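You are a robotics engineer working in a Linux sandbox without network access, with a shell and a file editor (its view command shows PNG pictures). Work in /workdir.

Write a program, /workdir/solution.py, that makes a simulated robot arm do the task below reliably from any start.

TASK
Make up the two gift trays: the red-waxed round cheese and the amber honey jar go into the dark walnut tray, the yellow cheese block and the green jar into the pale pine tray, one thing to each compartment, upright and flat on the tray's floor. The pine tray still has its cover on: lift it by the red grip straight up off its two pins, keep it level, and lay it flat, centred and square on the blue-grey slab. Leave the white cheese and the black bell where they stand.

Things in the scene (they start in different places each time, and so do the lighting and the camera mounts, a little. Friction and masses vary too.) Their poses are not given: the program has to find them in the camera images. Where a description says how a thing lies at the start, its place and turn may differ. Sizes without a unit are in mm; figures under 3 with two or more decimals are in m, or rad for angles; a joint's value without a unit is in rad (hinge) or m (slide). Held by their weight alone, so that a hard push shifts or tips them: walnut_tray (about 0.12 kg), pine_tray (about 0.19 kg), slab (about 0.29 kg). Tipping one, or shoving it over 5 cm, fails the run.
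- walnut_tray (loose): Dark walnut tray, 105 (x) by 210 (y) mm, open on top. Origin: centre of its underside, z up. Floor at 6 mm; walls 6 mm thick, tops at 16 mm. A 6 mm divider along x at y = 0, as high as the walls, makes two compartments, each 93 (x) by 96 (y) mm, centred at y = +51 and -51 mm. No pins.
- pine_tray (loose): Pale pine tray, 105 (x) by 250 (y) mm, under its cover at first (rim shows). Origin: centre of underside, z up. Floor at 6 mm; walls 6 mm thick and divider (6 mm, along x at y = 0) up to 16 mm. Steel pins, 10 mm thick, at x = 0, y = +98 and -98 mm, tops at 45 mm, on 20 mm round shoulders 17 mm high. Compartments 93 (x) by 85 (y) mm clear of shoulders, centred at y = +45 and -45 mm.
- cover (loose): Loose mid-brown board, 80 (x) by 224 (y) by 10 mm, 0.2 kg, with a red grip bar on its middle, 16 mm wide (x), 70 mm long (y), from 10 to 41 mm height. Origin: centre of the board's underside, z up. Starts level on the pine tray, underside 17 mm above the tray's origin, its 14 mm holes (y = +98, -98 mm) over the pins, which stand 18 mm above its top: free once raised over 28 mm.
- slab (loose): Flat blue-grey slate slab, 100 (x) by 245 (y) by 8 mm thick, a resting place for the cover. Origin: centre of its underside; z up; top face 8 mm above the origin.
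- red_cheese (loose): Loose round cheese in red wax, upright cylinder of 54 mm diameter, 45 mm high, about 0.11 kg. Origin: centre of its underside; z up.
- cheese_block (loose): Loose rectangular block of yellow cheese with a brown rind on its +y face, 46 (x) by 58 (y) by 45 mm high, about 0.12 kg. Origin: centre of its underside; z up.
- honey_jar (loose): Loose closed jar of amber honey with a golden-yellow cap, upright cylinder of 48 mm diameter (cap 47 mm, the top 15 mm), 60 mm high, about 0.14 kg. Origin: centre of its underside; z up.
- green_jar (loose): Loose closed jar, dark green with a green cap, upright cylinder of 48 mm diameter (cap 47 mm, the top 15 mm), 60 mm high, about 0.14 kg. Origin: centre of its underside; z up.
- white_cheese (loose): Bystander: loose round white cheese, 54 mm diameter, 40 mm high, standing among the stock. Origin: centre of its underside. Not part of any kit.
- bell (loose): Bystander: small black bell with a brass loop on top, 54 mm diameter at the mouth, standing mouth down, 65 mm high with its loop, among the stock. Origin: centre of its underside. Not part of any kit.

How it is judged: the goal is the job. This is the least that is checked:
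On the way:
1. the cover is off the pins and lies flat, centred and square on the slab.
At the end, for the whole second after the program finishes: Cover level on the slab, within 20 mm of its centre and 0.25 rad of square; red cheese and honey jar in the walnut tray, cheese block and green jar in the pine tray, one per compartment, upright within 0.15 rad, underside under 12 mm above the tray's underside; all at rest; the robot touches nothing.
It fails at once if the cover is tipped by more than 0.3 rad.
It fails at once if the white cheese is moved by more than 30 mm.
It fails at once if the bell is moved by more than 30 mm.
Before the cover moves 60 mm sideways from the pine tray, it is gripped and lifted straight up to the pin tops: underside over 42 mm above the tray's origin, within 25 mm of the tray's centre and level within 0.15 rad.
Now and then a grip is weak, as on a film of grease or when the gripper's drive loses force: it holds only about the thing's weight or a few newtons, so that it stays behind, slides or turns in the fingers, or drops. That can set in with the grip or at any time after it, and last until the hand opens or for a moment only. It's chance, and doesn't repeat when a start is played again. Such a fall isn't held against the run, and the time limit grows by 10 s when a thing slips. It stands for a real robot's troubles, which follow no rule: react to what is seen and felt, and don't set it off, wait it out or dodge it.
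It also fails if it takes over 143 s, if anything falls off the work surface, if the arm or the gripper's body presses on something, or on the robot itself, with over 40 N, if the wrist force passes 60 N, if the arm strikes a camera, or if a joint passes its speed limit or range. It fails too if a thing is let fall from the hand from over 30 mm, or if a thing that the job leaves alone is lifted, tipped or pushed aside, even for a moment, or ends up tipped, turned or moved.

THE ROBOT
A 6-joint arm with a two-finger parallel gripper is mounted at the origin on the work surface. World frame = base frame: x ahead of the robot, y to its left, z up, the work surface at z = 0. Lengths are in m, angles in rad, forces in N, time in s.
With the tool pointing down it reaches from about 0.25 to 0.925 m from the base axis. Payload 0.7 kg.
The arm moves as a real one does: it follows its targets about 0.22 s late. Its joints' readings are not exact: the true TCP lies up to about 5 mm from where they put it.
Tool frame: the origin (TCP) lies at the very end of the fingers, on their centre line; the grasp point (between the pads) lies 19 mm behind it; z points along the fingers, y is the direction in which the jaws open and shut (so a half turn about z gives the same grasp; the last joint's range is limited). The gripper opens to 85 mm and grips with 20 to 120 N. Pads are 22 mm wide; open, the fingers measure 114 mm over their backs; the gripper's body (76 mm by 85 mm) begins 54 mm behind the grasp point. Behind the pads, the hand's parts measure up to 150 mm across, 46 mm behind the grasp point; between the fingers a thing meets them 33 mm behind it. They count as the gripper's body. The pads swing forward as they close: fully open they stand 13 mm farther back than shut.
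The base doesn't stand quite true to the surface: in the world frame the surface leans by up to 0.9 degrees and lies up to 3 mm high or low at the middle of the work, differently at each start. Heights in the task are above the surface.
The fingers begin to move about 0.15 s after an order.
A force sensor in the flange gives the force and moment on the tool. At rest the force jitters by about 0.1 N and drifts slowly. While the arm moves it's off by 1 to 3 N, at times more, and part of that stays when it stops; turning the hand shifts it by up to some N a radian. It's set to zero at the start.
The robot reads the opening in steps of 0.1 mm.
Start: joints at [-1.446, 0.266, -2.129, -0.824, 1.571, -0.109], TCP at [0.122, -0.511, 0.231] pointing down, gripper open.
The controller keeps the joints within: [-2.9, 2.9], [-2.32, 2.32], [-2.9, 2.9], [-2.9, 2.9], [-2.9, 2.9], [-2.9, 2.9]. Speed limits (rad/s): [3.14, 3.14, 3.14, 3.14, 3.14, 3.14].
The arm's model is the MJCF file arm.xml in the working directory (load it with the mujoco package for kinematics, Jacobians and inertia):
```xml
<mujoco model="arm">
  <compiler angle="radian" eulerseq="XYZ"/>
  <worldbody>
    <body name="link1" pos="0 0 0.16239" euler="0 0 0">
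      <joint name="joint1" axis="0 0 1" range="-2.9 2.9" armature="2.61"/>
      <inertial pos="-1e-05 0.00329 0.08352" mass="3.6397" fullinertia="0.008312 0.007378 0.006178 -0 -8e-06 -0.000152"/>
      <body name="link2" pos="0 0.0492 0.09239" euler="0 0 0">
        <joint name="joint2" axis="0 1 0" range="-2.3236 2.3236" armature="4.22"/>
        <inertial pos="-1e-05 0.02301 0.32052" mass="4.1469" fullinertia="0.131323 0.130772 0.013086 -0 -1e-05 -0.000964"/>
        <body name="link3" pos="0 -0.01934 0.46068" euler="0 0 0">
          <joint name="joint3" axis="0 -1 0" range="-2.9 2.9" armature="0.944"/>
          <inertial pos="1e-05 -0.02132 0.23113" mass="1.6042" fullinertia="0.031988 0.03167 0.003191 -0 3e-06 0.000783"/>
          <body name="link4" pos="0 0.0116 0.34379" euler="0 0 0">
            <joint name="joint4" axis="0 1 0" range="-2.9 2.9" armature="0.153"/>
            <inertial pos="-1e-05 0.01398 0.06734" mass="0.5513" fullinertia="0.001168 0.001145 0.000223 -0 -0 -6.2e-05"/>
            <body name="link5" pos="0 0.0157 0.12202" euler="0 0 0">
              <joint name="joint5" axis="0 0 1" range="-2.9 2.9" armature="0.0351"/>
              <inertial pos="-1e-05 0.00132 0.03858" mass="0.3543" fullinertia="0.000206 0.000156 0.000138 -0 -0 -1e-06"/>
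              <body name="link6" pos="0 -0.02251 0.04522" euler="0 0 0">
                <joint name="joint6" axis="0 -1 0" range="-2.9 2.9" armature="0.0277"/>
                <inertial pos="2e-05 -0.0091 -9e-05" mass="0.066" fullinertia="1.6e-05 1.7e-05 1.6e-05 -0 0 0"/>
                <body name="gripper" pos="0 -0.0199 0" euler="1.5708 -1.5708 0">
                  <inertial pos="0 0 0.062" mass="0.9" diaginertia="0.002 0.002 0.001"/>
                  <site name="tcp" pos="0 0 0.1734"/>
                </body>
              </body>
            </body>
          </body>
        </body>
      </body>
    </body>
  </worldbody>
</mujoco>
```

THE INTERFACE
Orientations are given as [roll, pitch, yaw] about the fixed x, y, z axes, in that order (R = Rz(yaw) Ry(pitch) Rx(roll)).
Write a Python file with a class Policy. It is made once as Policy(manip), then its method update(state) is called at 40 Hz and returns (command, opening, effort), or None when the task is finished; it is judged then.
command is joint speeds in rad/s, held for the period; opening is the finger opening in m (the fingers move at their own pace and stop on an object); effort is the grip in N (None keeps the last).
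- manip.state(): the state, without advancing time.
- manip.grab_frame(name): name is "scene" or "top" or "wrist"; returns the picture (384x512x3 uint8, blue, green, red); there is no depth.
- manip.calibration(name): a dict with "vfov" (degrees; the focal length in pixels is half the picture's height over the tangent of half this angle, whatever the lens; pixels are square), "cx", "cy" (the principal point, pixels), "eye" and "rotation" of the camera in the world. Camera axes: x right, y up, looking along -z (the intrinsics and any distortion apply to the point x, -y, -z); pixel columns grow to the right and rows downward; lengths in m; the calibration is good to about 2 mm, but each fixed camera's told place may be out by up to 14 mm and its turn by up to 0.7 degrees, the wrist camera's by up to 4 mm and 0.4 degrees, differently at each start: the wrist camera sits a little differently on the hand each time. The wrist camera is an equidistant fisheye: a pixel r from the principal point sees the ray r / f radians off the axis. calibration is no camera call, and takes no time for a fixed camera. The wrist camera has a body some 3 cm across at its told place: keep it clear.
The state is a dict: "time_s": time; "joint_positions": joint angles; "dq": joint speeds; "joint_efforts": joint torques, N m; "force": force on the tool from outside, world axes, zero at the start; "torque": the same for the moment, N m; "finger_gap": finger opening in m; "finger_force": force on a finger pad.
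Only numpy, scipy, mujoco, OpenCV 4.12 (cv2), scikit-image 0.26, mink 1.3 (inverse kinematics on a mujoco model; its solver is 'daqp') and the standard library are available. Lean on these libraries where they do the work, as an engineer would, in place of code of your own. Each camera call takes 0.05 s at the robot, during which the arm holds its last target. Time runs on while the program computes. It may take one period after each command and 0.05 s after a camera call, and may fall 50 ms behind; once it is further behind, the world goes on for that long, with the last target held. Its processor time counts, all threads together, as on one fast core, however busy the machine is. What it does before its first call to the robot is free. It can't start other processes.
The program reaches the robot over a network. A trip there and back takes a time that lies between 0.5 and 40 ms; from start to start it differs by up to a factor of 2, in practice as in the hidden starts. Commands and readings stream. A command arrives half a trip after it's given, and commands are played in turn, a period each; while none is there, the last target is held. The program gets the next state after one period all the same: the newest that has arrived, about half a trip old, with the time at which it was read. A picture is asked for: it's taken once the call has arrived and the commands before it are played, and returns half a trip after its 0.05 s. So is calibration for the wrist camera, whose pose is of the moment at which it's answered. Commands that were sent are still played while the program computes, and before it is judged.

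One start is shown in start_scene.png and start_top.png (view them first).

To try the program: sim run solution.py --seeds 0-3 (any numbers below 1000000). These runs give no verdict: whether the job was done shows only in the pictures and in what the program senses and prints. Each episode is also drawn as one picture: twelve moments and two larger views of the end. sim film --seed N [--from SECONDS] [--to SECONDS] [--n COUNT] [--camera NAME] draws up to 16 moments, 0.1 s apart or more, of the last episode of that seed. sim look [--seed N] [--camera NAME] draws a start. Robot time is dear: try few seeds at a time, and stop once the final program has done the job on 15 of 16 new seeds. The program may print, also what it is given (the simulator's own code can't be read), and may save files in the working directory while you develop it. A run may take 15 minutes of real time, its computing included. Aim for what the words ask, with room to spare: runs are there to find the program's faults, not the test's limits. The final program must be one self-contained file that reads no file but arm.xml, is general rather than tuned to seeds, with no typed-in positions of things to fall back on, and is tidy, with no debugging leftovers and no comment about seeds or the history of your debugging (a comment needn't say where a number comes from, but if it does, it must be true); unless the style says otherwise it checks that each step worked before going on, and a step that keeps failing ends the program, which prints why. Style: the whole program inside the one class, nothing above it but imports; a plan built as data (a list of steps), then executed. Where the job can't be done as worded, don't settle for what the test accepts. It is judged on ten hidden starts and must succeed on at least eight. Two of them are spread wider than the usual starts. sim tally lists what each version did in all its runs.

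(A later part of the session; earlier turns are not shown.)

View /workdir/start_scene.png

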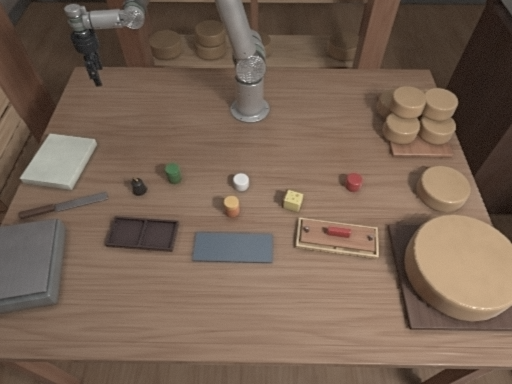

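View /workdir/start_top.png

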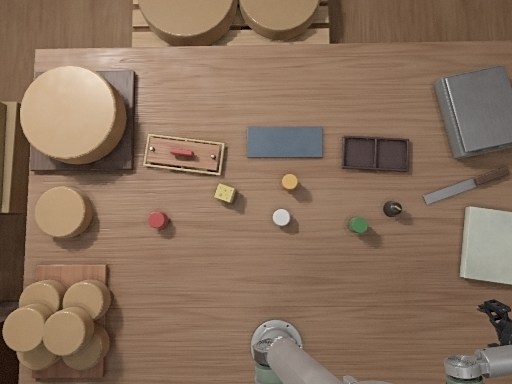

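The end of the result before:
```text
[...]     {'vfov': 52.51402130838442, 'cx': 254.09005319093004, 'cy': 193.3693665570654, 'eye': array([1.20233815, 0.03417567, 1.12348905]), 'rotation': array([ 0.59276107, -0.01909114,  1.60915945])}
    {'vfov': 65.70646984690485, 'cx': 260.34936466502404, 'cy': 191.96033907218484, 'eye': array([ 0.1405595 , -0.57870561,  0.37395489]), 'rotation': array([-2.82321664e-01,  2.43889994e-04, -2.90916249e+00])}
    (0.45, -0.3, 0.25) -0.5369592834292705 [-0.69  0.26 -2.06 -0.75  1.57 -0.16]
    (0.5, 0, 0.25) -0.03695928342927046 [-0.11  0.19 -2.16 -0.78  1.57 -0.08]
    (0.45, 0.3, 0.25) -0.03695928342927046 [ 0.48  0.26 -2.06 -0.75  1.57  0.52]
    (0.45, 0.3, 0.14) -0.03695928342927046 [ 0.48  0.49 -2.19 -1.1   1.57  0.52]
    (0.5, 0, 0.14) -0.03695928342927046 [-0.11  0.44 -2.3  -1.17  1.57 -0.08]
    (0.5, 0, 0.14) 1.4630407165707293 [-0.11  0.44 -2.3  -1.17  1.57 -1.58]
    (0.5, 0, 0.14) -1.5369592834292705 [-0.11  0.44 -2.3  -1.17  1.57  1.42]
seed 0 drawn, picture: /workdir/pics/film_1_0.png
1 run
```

```bash
cd /workdir; cat > a.py <<'E'
import pickle,cv2,numpy as np,mujoco
from scipy.spatial.transform import Rotation as Rot
np.set_printoptions(precision=4,suppress=True,linewidth=170)
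shots,log=pickle.load(open('data/probe.pkl','rb'))
W=[s for s in shots if s['name']=='wrist']
cv2.imwrite('m.png',np.vstack([np.hstack([w['im'] for w in W[k*3:k*3+3]]) for k in range(3)]))
M=mujoco.MjModel.from_xml_path('arm.xml');D=mujoco.MjData(M)
def fk(q):
    D.qpos[:]=q;mujoco.mj_kinematics(M,D);return D.site_xpos[0].copy(),D.site_xmat[0].reshape(3,3).copy()
for w in W:
    p,R=fk(w['st']['joint_positions']);c=w['cal']
    print(R.T@(c['eye']-p),Rot.from_matrix(R.T@Rot.from_euler('xyz',c['rotation']).as_matrix()).as_euler('xyz'),np.array(w['st']['joint_positions'])-w['q'],w['st']['force'],w['st']['time_s'])
for st,q,o in log[:110:4]: print(round(st['time_s'],3),q[0].round(4),np.round(st['joint_positions'][0],4),np.array(st['force']),np.array(st['torque']))
for st,q,o in log[-122::3]: print(round(st['time_s'],3),o,st['finger_gap'],st['finger_force'])
E
python3 a.py
```

View /workdir/m.png

View /workdir/pics/film_1_0.png

```text
[ 0.0707 -0.0027 -0.1432] [ 2.8605 -0.0001  1.5722] [ 0. -0. -0. -0.  0.  0.] [ 0.0577 -0.268   0.1177] 0.2833
[ 0.0707 -0.0026 -0.1433] [ 2.8607 -0.0001  1.5722] [-0.0002 -0.0005  0.0004 -0.0003  0.      0.0001] [-6.0652 -1.3273 -0.722 ] 2.8083
[ 0.0707 -0.0026 -0.1432] [ 2.8606 -0.0001  1.5721] [-0.0002 -0.0005  0.0005 -0.0003  0.      0.0001] [-8.9029 -4.5878 -0.1201] 5.5083
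[ 0.0707 -0.0026 -0.1433] [ 2.8606 -0.0001  1.5722] [-0.0002 -0.0005  0.0004 -0.0005  0.      0.0001] [-7.9102 -3.913  -0.2974] 8.2
[ 0.0707 -0.0026 -0.1432] [ 2.8606 -0.0001  1.5722] [ 0.0001 -0.0006  0.0004 -0.0004  0.      0.0001] [-8.4837 -3.6699  0.457 ] 10.9
[ 0.0707 -0.0026 -0.1433] [ 2.8606 -0.0001  1.5722] [ 0.0003 -0.0005  0.0004 -0.0003  0.      0.0001] [-9.4351 -3.9788 -0.2239] 13.6
[ 0.0706 -0.0027 -0.1432] [ 2.8606 -0.0002  1.5722] [ 0.0001 -0.0005  0.0005 -0.0004  0.      0.0001] [ -5.6977 -13.2548  -0.6677] 16.3
[ 0.0707 -0.0026 -0.1433] [ 2.8606 -0.0001  1.5722] [ 0.     -0.0005  0.0004 -0.0004 -0.     -0.0002] [ 0.9985 -0.4227 -0.5255] 19.0
[ 0.0707 -0.0026 -0.1433] [ 2.8606 -0.0002  1.5722] [ 0.0001 -0.0005  0.0004 -0.0003  0.      0.0001] [ 1.5817  0.0649 -0.4707] 20.8
0.0 -1.4461 -1.4461 [0. 0. 0.] [-0.     -0.0006  0.0004]
0.383 -1.4449 -1.4461 [ 0.0592 -0.1726 -0.0879] [-0.0011 -0.0029  0.0038]
0.483 -1.4374 -1.4461 [ 0.1169 -0.2826 -0.2639] [-0.0075 -0.0047  0.0025]
0.583 -1.4194 -1.4461 [-0.3548  0.0157 -0.2285] [-0.0068  0.0176 -0.002 ]
0.683 -1.3886 -1.4413 [-2.0195  0.4796 -0.3956] [0.0192 0.0777 0.0066]
0.783 -1.3446 -1.4261 [-2.3401  0.7318  0.266 ] [0.021  0.0646 0.0139]
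0.883 -1.2882 -1.3992 [-2.3748 -0.8425 -0.7235] [-0.0228  0.0793  0.0006]
0.983 -1.2216 -1.3606 [-2.0969 -0.5451 -1.3033] [0.0006 0.0626 0.0032]
1.083 -1.1477 -1.3104 [-2.389   1.1288  0.1171] [-0.0124  0.0979  0.0108]
1.183 -1.07 -1.2498 [-1.9405 -0.2716 -0.318 ] [0.007  0.0951 0.0159]
1.283 -0.9923 -1.1806 [-4.375   0.0691  0.0578] [-0.0278  0.1247  0.0099]
1.383 -0.9184 -1.1063 [-2.0118  2.1667 -0.2949] [0.008  0.0954 0.0117]
1.483 -0.8518 -1.0302 [-3.1664  0.1117  0.3241] [-0.0281  0.1219  0.0036]
1.583 -0.7954 -0.9561 [-3.577   0.8975  0.0961] [-0.008   0.1011  0.0186]
1.683 -0.7514 -0.8874 [-4.988  -0.5708 -0.4429] [-0.0141  0.1321  0.0184]
1.783 -0.7206 -0.8272 [-6.9829  0.3722 -0.2009] [0.0035 0.1505 0.0277]
1.883 -0.7026 -0.778 [-4.6901 -0.8291 -0.6887] [-0.0085  0.1586  0.0211]
1.983 -0.6951 -0.7409 [-5.1775 -1.0029 -0.5466] [-0.0094  0.1663  0.0235]
2.083 -0.6939 -0.7166 [-6.0829 -0.8035 -0.331 ] [0.0061 0.1941 0.0326]
2.183 -0.6939 -0.7034 [-6.3806 -0.552  -0.2207] [-0.0175  0.1916  0.0336]
2.283 -0.6939 -0.6979 [-6.6167 -0.4345 -0.0851] [-0.0047  0.2337  0.0456]
2.383 -0.6939 -0.6959 [-6.5447 -1.309  -1.2447] [-0.045   0.2228  0.0334]
2.483 -0.6939 -0.6952 [-6.4721 -1.4382 -0.8812] [-0.0462  0.2237  0.0286]
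2.583 -0.6939 -0.6948 [-5.8239 -1.2486 -0.7064] [-0.0502  0.2096  0.0295]
2.683 -0.6939 -0.6944 [-6.0461 -1.4756 -0.8152] [-0.0491  0.2108  0.0317]
3.083 -0.693 -0.6939 [-5.7282 -1.456  -0.9123] [-0.0468  0.2095  0.0328]
3.183 -0.6872 -0.6938 [-5.822  -1.5621 -0.9712] [-0.0521  0.2053  0.038 ]
3.283 -0.6733 -0.6927 [-6.281  -1.4271 -0.2116] [-0.0541  0.2138  0.0359]
18.85 0.085 0.085 0.0
19.225 0 0.085 0.0
19.3 0 0.085 0.0
19.375 0 0.08364 0.0
19.45 0 0.073848 0.0
19.525 0 0.063376 0.0
19.6 0 0.05236 0.0
19.675 0 0.040936 0.0
19.75 0 0.029104 0.0
19.825 0 0.017 0.0
19.9 0 0.00544 0.0
19.975 0 0.0 0.0
20.05 0 0.0 0.0
20.125 0 0.0 0.0
20.2 0 0.0 0.0
20.275 0 0.0 0.0
20.35 0 0.0 0.0
20.425 0 0.0 0.0
20.5 0 0.0 0.0
20.575 0 0.0 0.0
20.65 0 0.0 0.0
20.85 0.085 0.0 0.0
20.925 0.085 0.0 0.0
21.0 0.085 0.00136 0.0
21.075 0.085 0.012104 0.0
21.15 0.085 0.023256 0.0
21.225 0.085 0.034544 0.0
21.3 0.085 0.045696 0.0
21.375 0.085 0.056848 0.0
21.45 0.085 0.067728 0.0
21.525 0.085 0.077928 0.0
21.6 0.085 0.084864 0.0
21.675 0.085 0.085 0.0
21.75 0.085 0.085 0.0
21.825 0.085 0.085 0.0
21.9 0.085 0.085 0.0
21.975 0.085 0.085 0.0
22.05 0.085 0.085 0.0
22.125 0.085 0.085 0.0
22.2 0.085 0.085 0.0
22.275 0.085 0.085 0.0
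```

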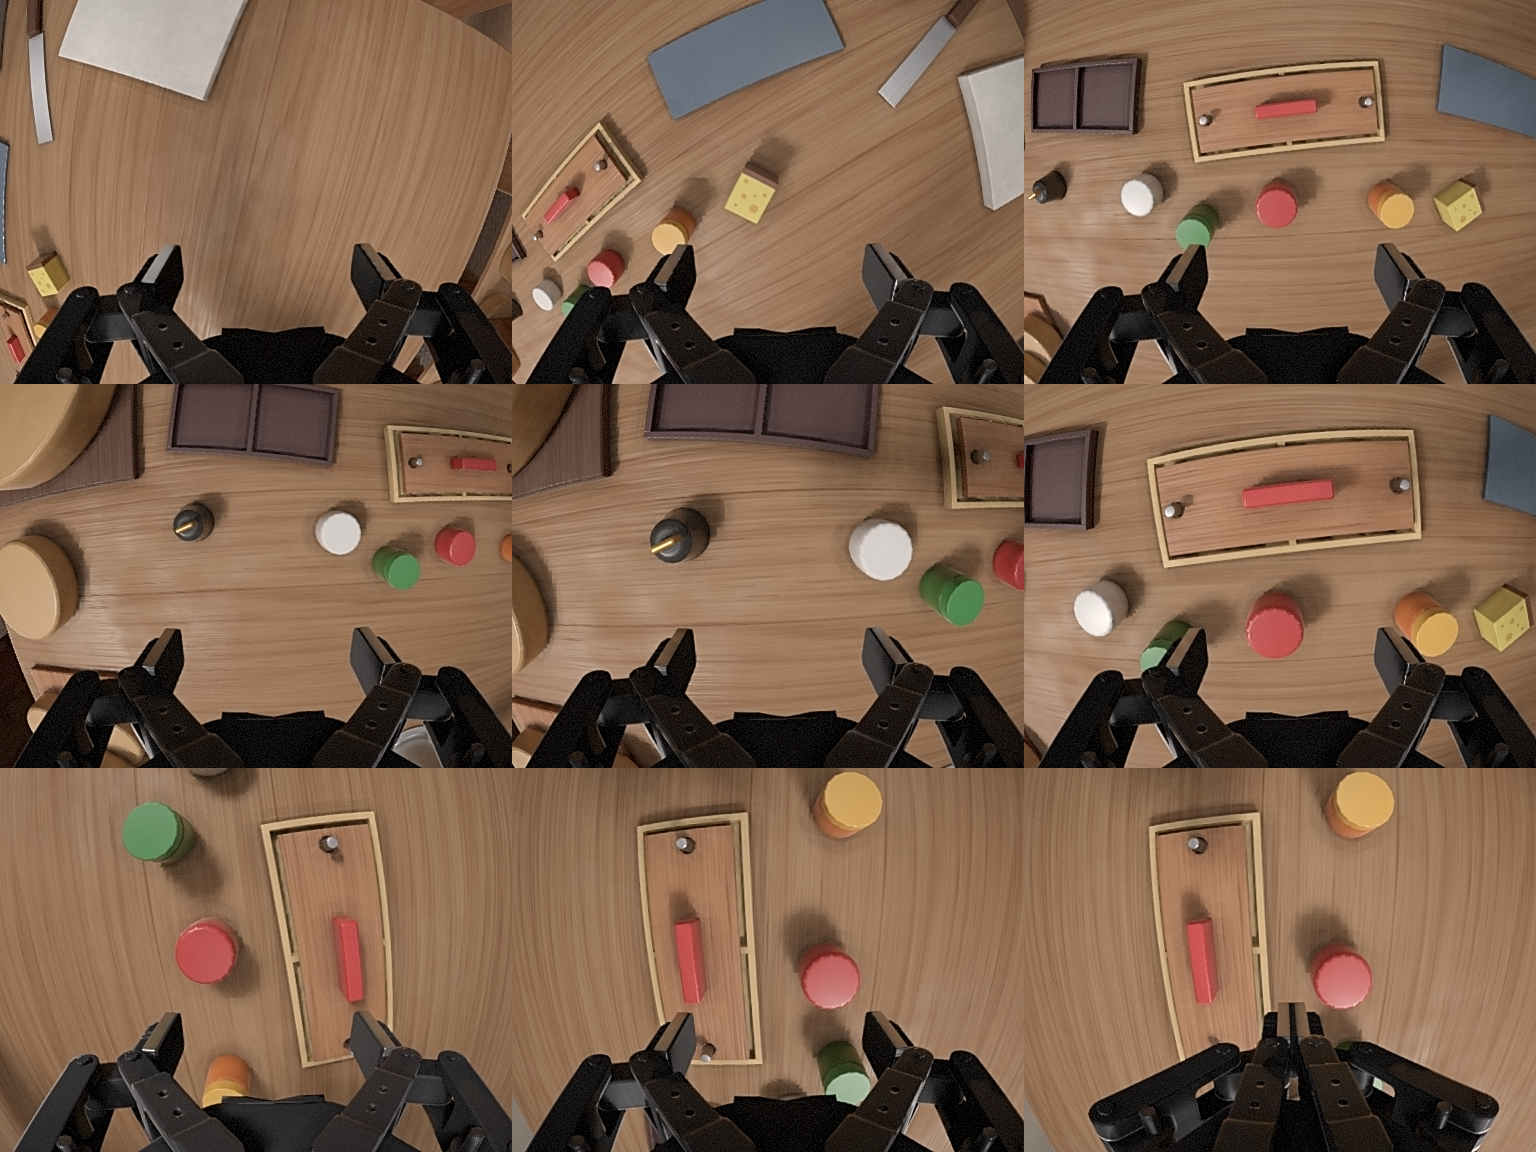

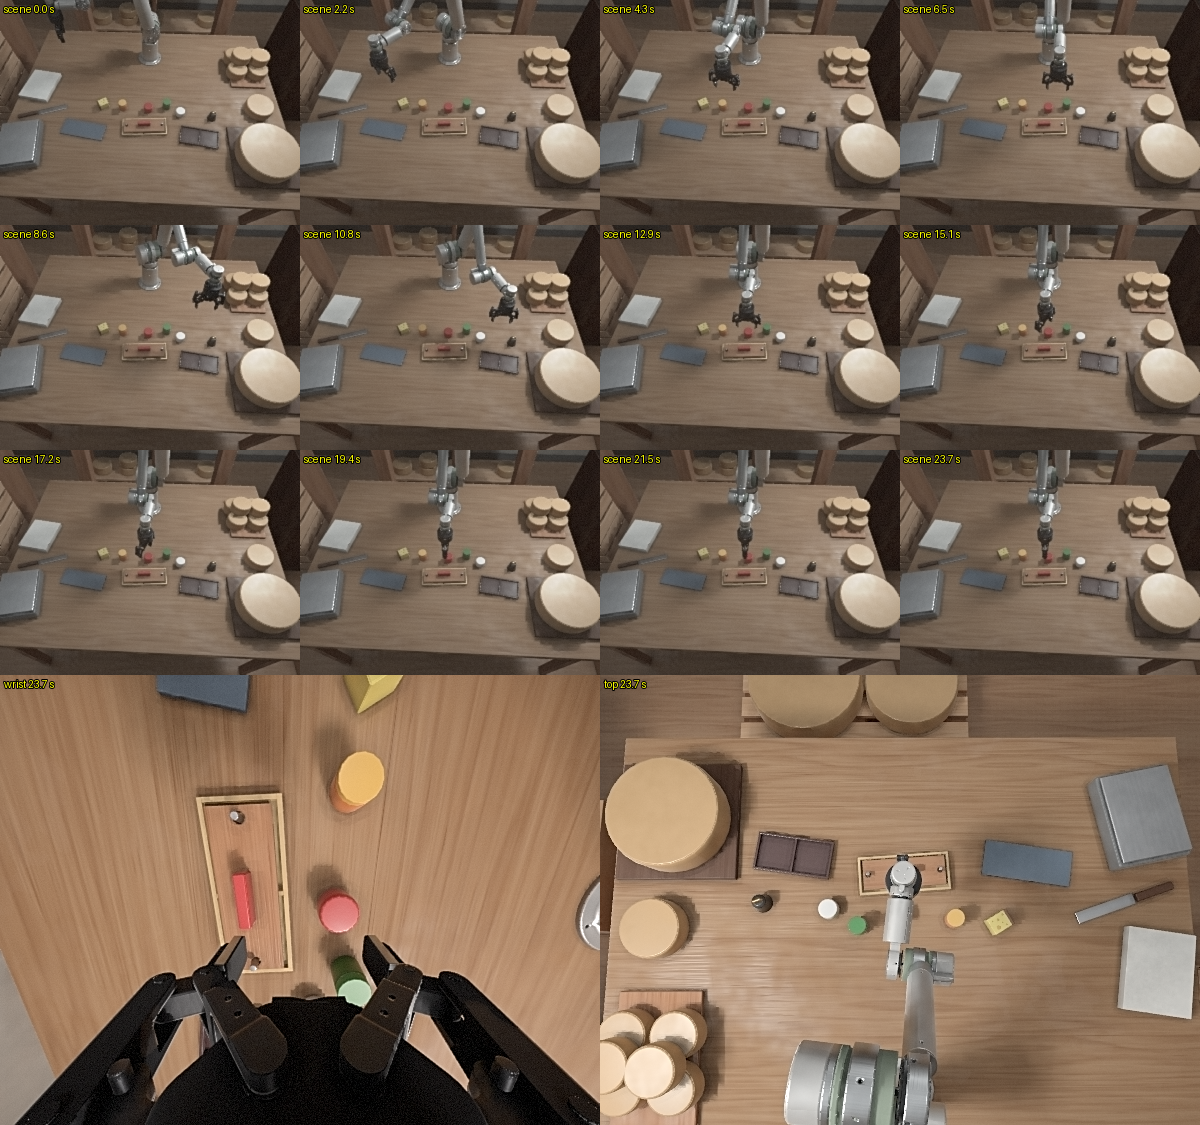

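```bash
cd /workdir; time (for s in $(seq 13 72); do sim look --seed $s --camera top; done >/dev/null); mkdir -p data/top; cp pics/look_*.png data/top/; python3 -c "
import cv2,numpy as np,pickle
I=[cv2.imread(f'data/top/look_{s}.png')[100:280,70:470] for s in range(13,73)]
cv2.imwrite('m.png',np.vstack([np.hstack(I[k*5:k*5+5]) for k in range(12)]))
shots,log=pickle.load(open('data/probe.pkl','rb'))
W=[s for s in shots if s['name']=='wrist']
o=[]
for im in (W[2]['im'],W[5]['im'],shots[0]['im']):
    h=cv2.cvtColor(im,cv2.COLOR_BGR2HSV_FULL)
    hh=np.clip(((h[...,0].astype(int)+30)%256)*3,0,255).astype('uint8')
    o.append(np.hstack([im,cv2.applyColorMap(hh,cv2.COLORMAP_TURBO),cv2.applyColorMap(h[...,1],cv2.COLORMAP_TURBO)]))
cv2.imwrite('m2.png',np.vstack(o))
"
```

View /workdir/m.png

View /workdir/m2.png

```text

real	5m16.642s
user	0m2.414s
sys	0m2.664s
```

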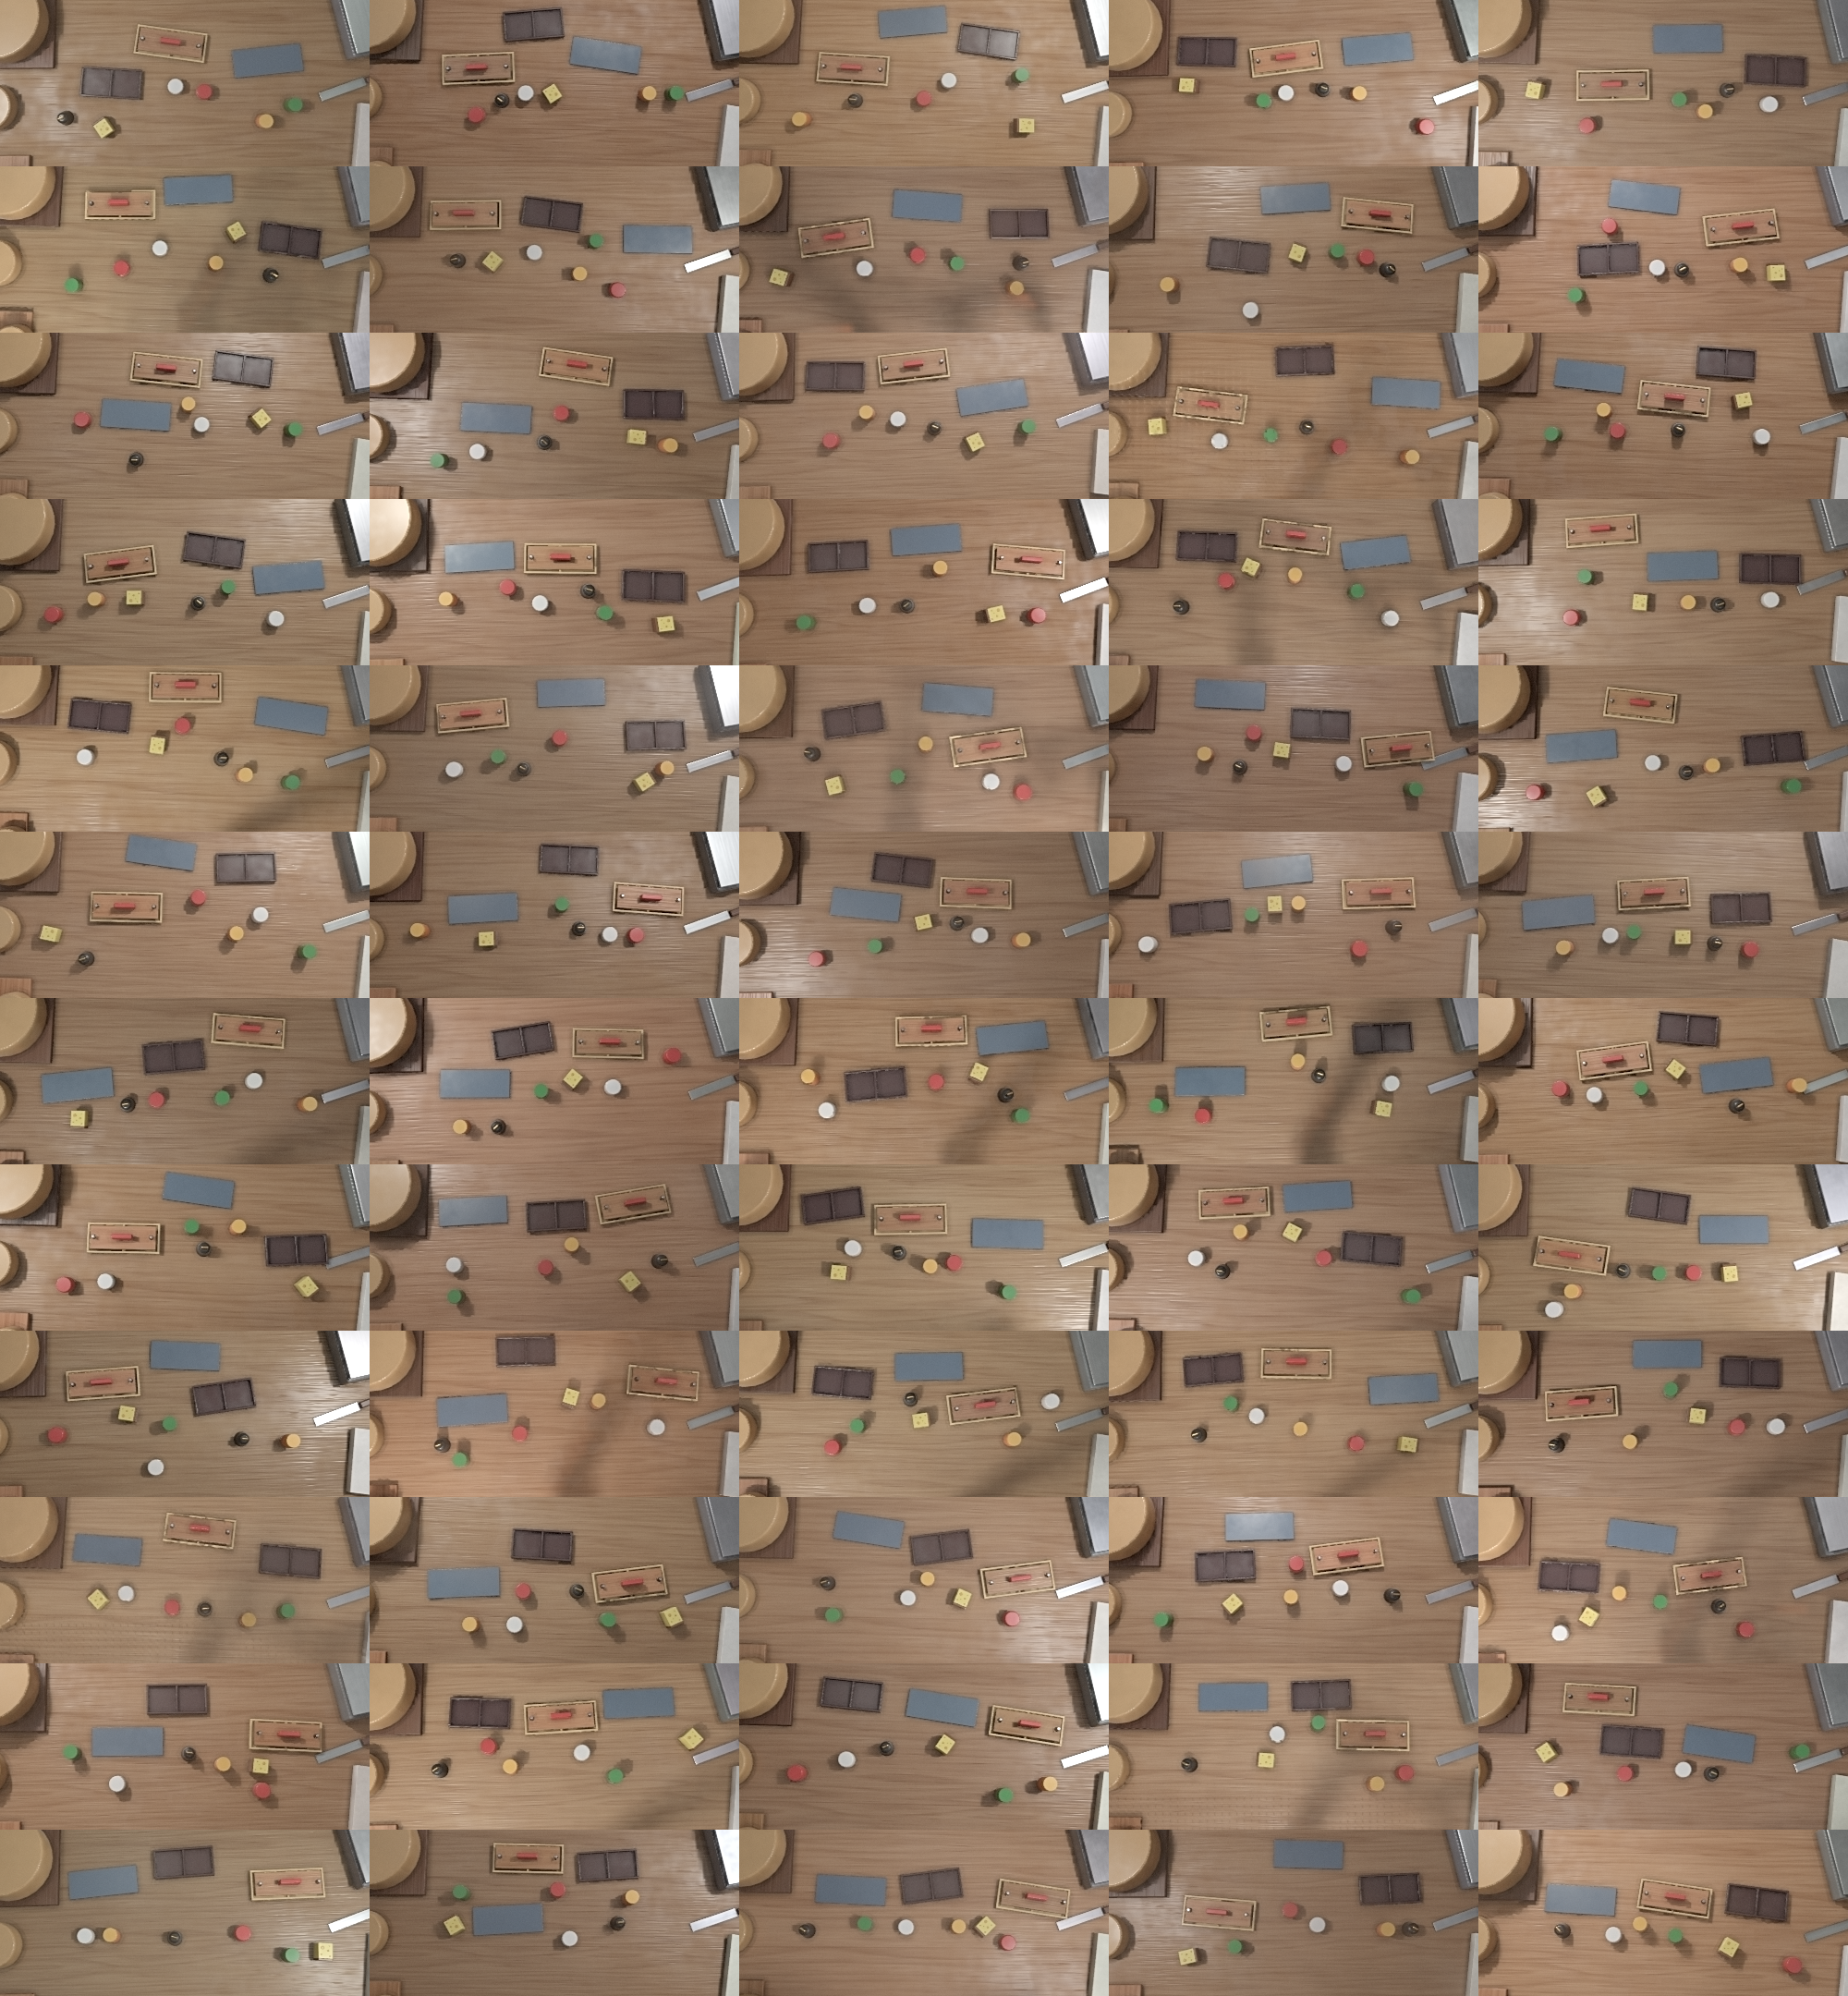

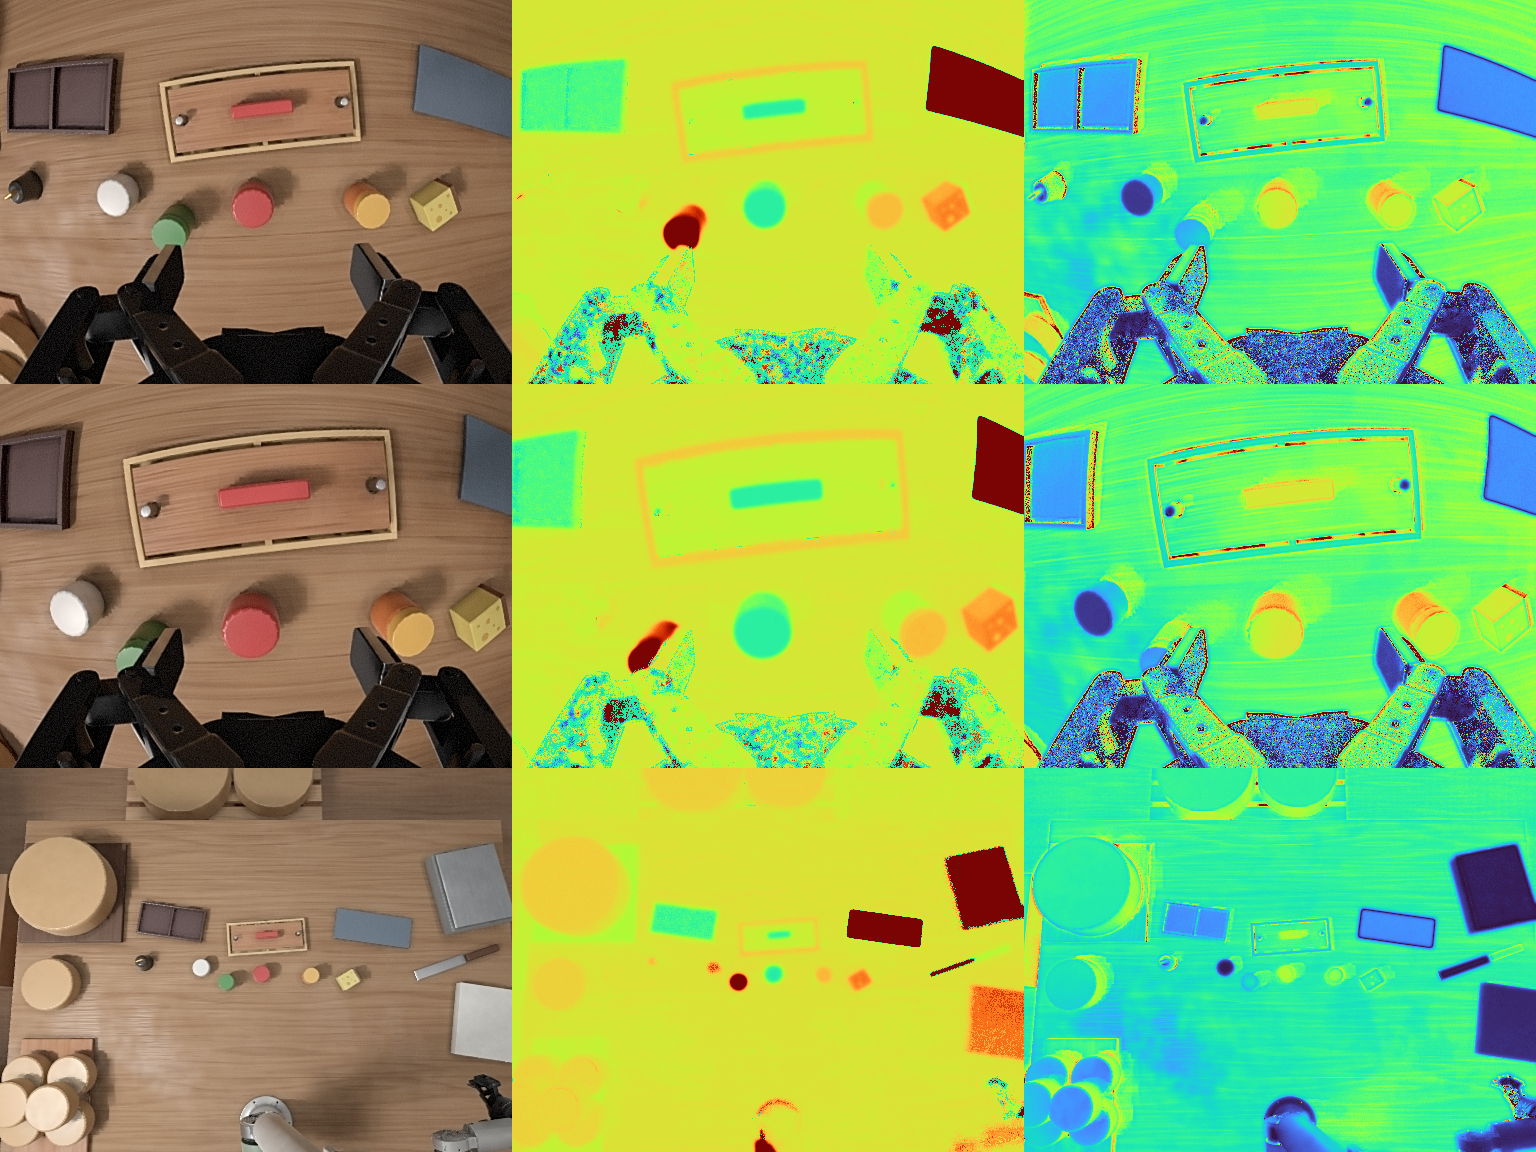

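```bash
cd /workdir; cat > b.py <<'E'
import cv2,numpy as np,pickle
o=[]
for s in (26,15,58,60,41,54):
    im=cv2.imread(f'data/top/look_{s}.png')[100:280,90:450]
    lab=cv2.cvtColor(im.astype('float32')/255,cv2.COLOR_BGR2Lab)
    a,b=lab[...,1],lab[...,2]; am,bm=np.median(a),np.median(b)
    h=np.degrees(np.angle((a+1j*b)/(am+1j*bm))); c=np.hypot(a,b)
    print(s,am,bm,np.median(lab[...,0]))
    o.append(cv2.resize(np.hstack([im,cv2.applyColorMap(np.clip(128+h*2,0,255).astype('uint8'),cv2.COLORMAP_TURBO),cv2.applyColorMap(np.clip(c*5,0,255).astype('uint8'),cv2.COLORMAP_TURBO)]),None,fx=1.8,fy=1.8))
cv2.imwrite('m.png',np.vstack(o))
shots,log=pickle.load(open('data/probe.pkl','rb'))
W=[s for s in shots if s['name']=='wrist']
cv2.imwrite('m2.png',np.vstack([cv2.resize(W[5]['im'][20:290],None,fx=3,fy=3,interpolation=cv2.INTER_CUBIC),cv2.resize(W[1]['im'][20:290],None,fx=3,fy=3,interpolation=cv2.INTER_CUBIC)]))
E
python3 b.py
```

View /workdir/m.png

View /workdir/m2.png

```text
26 8.234375 19.15625 52.612305
15 7.265625 19.0 56.00586
58 6.21875 17.28125 54.711914
60 7.3125 16.453125 55.718994
41 7.65625 15.546875 52.124023
54 9.65625 19.03125 53.045654
```

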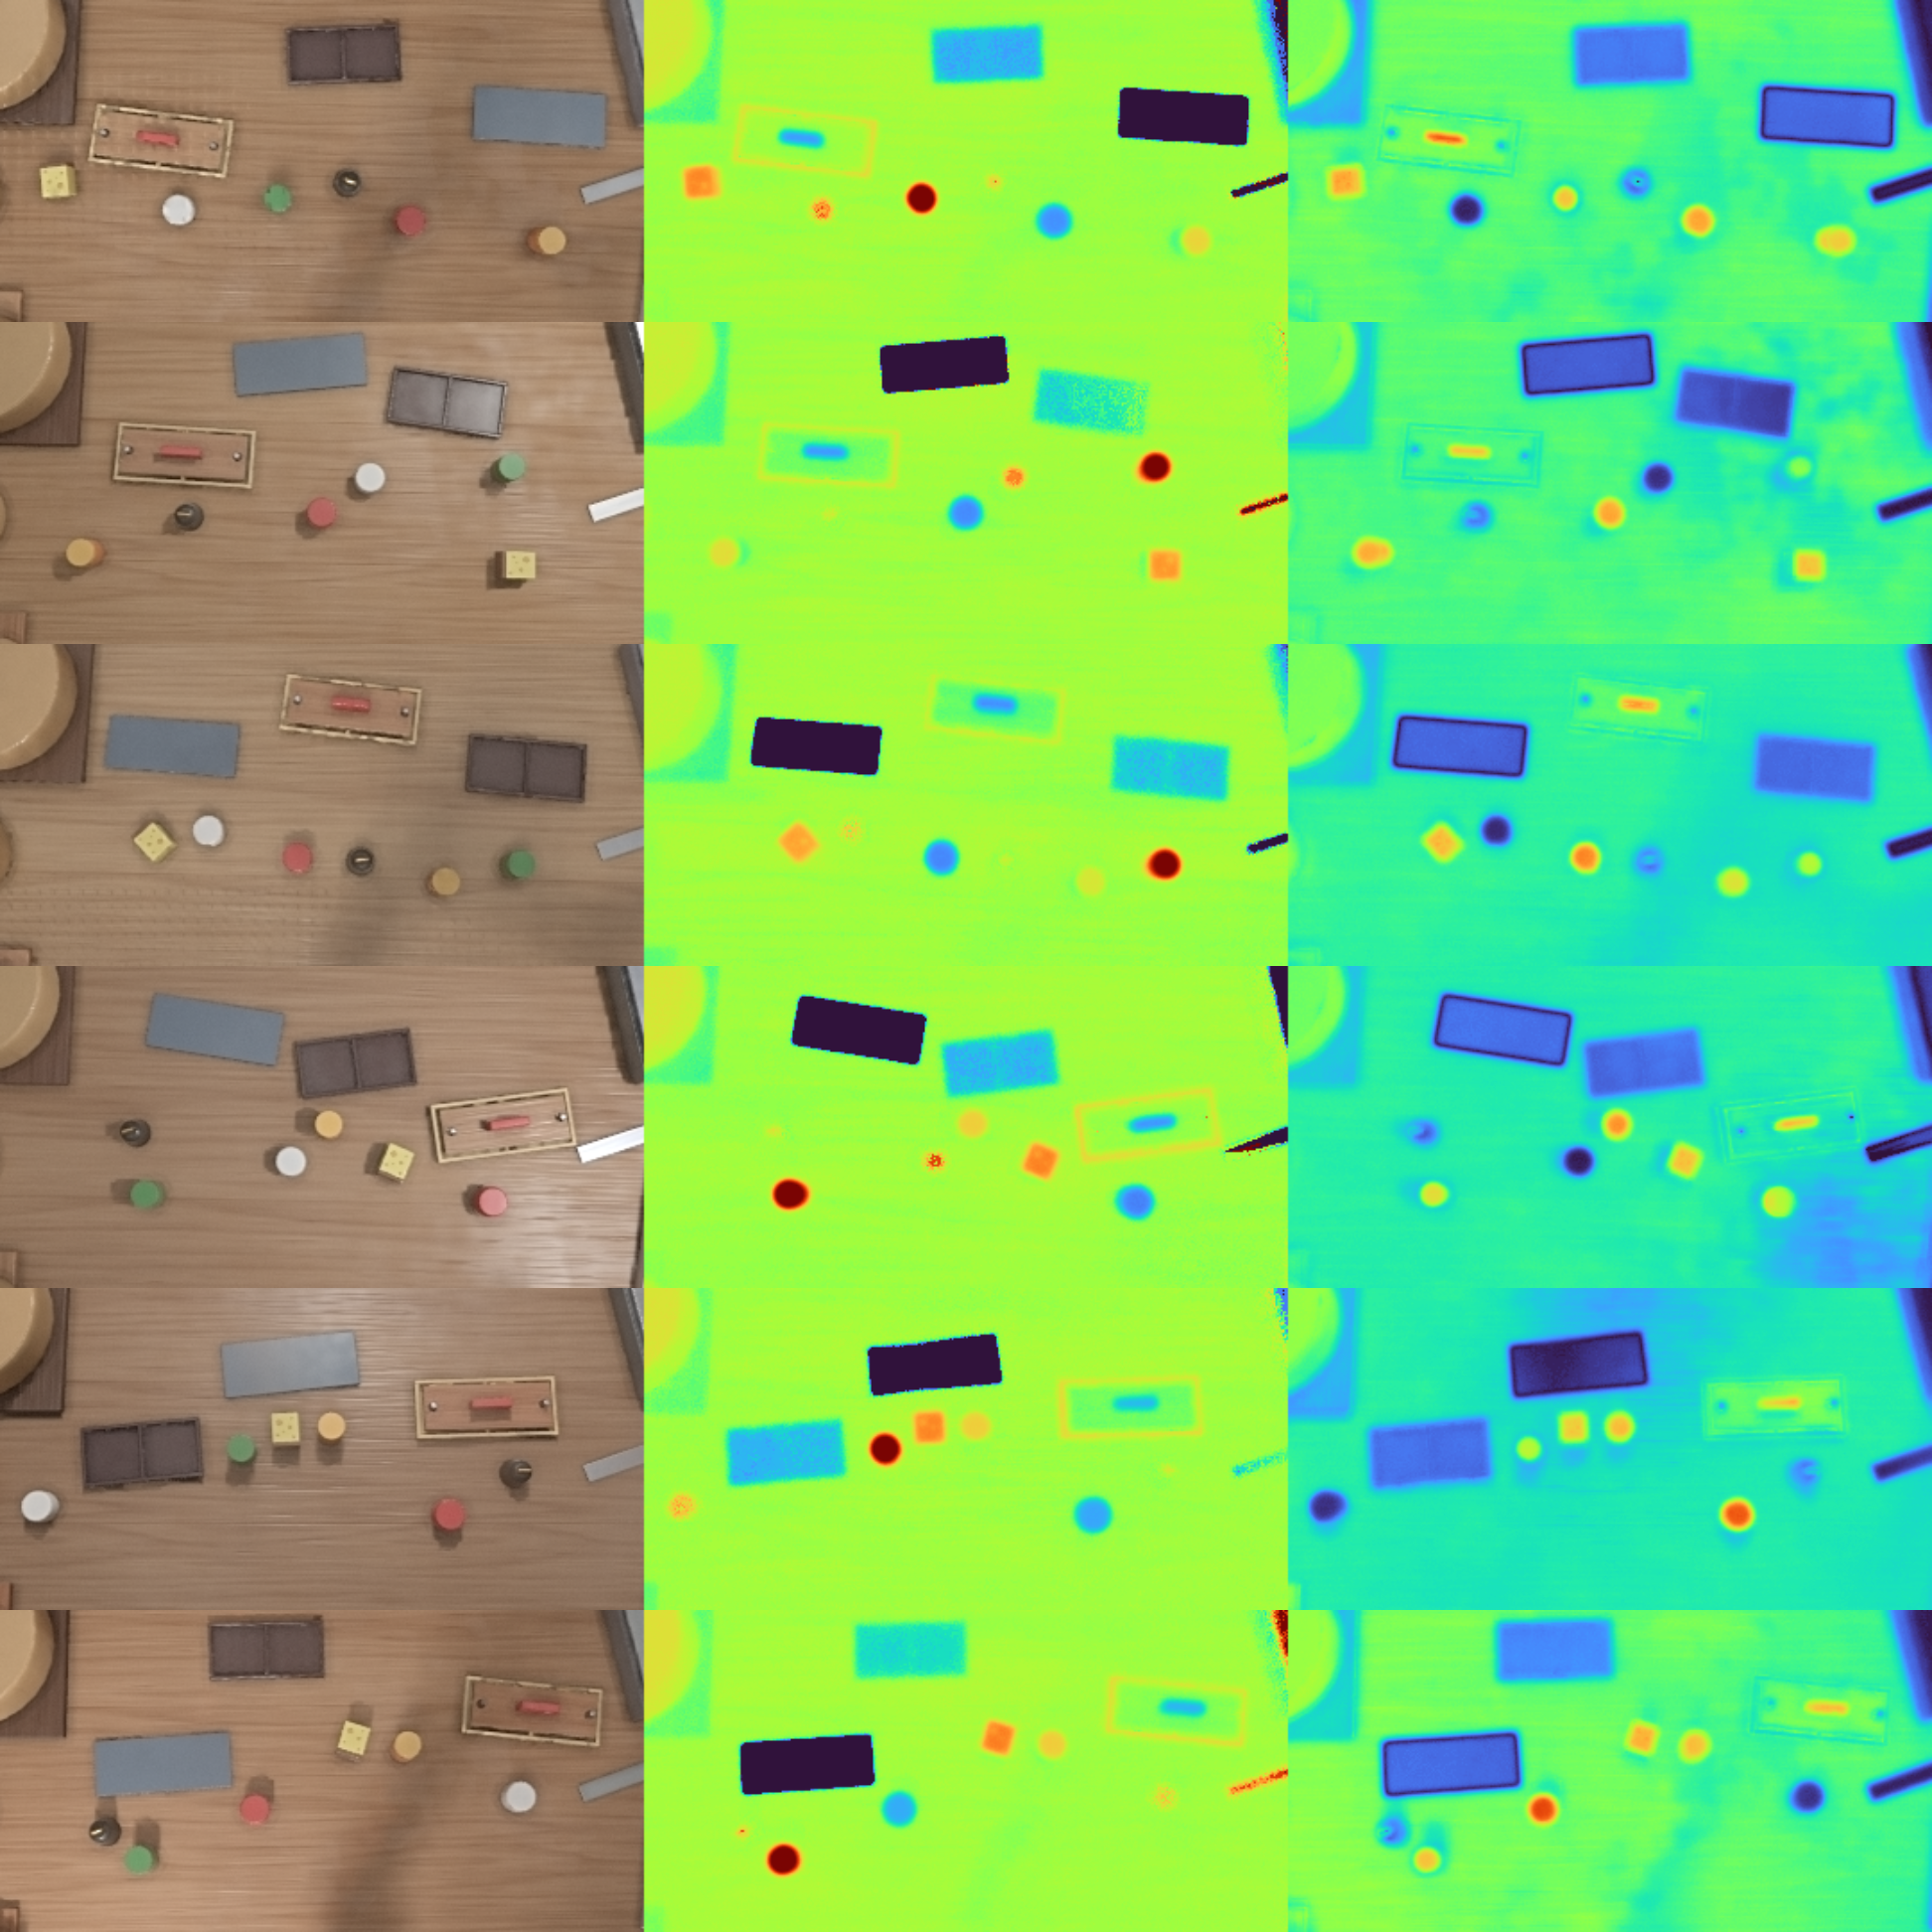

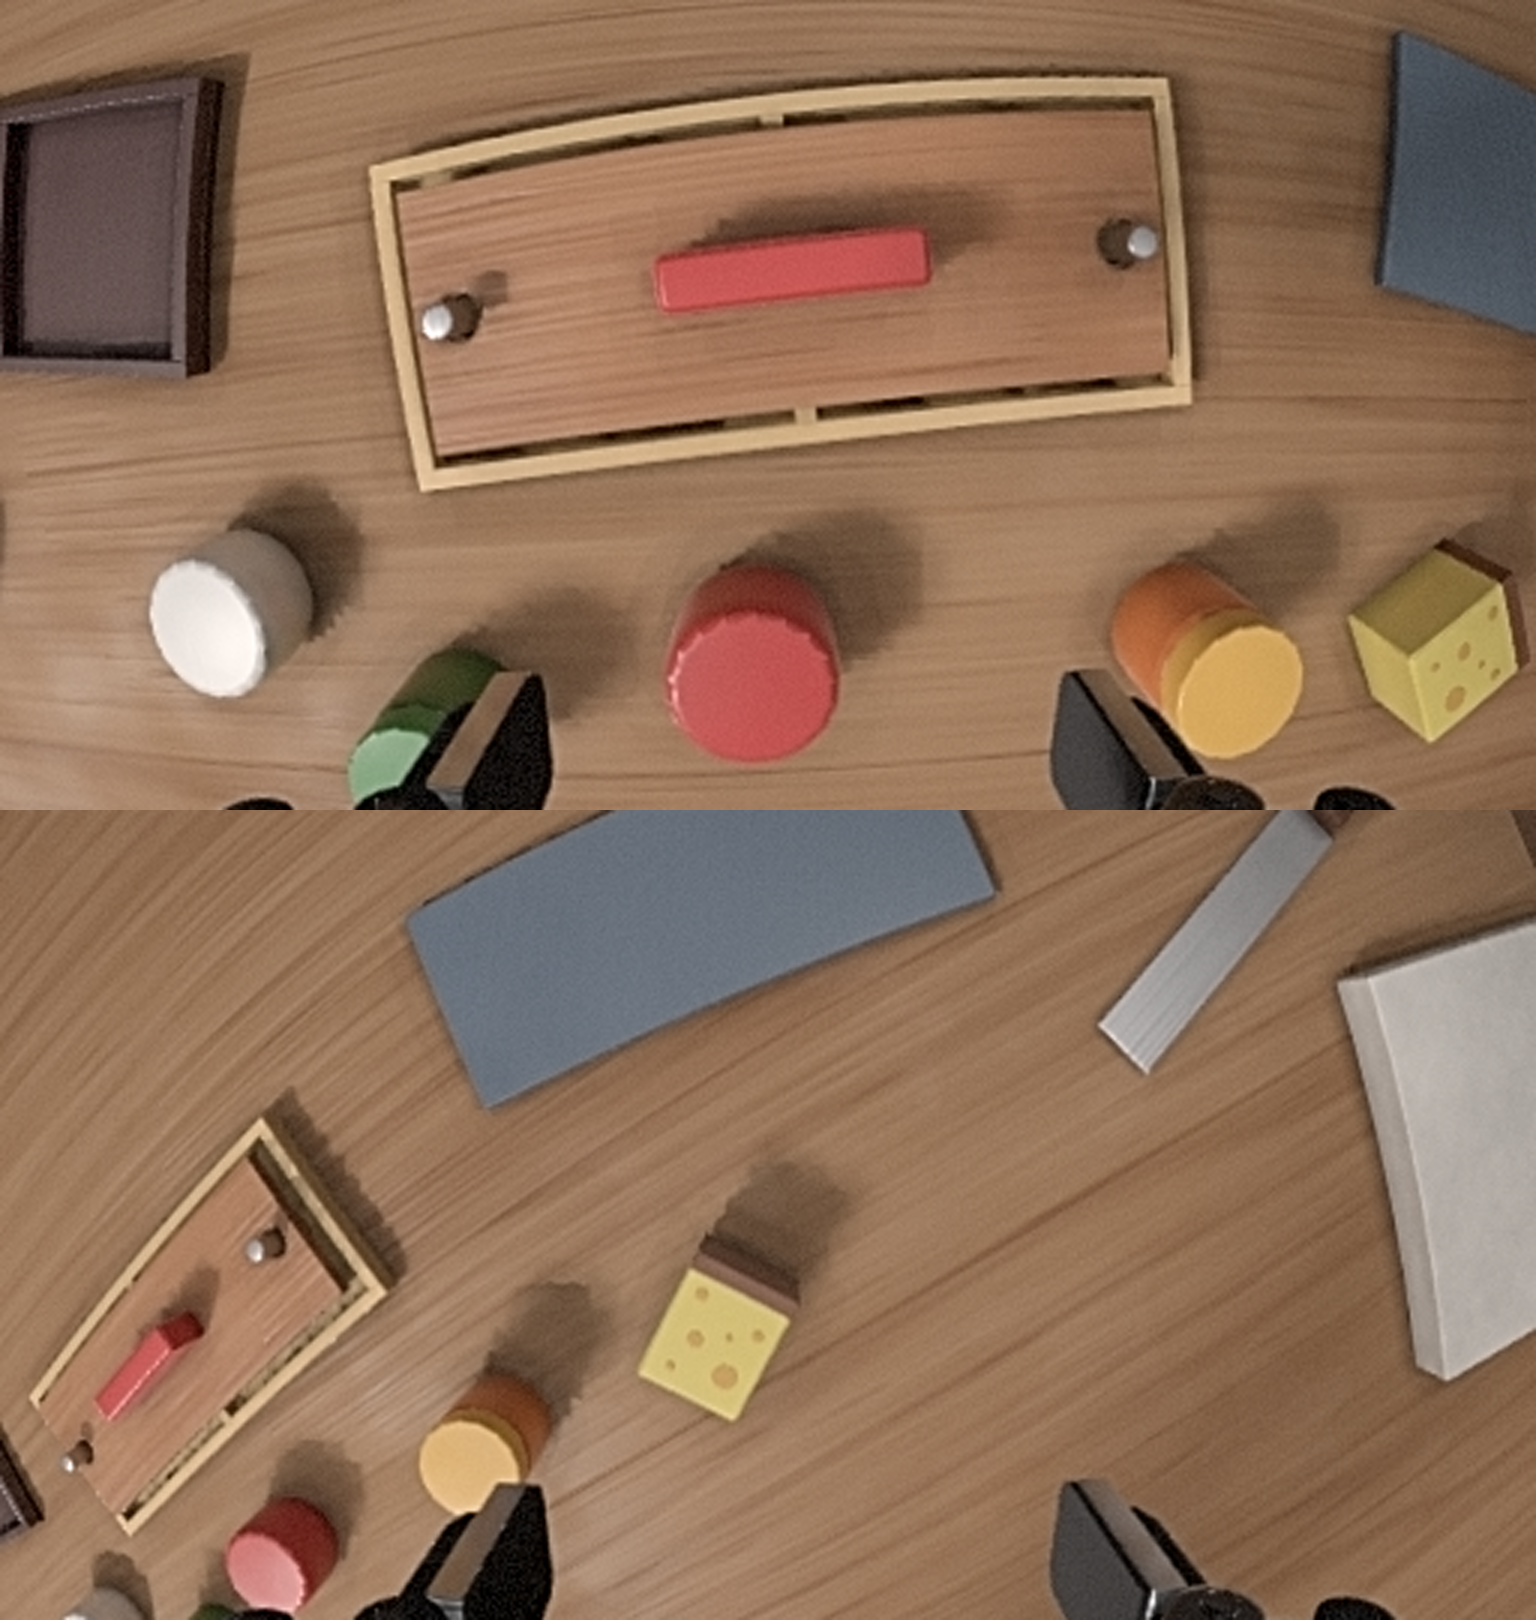

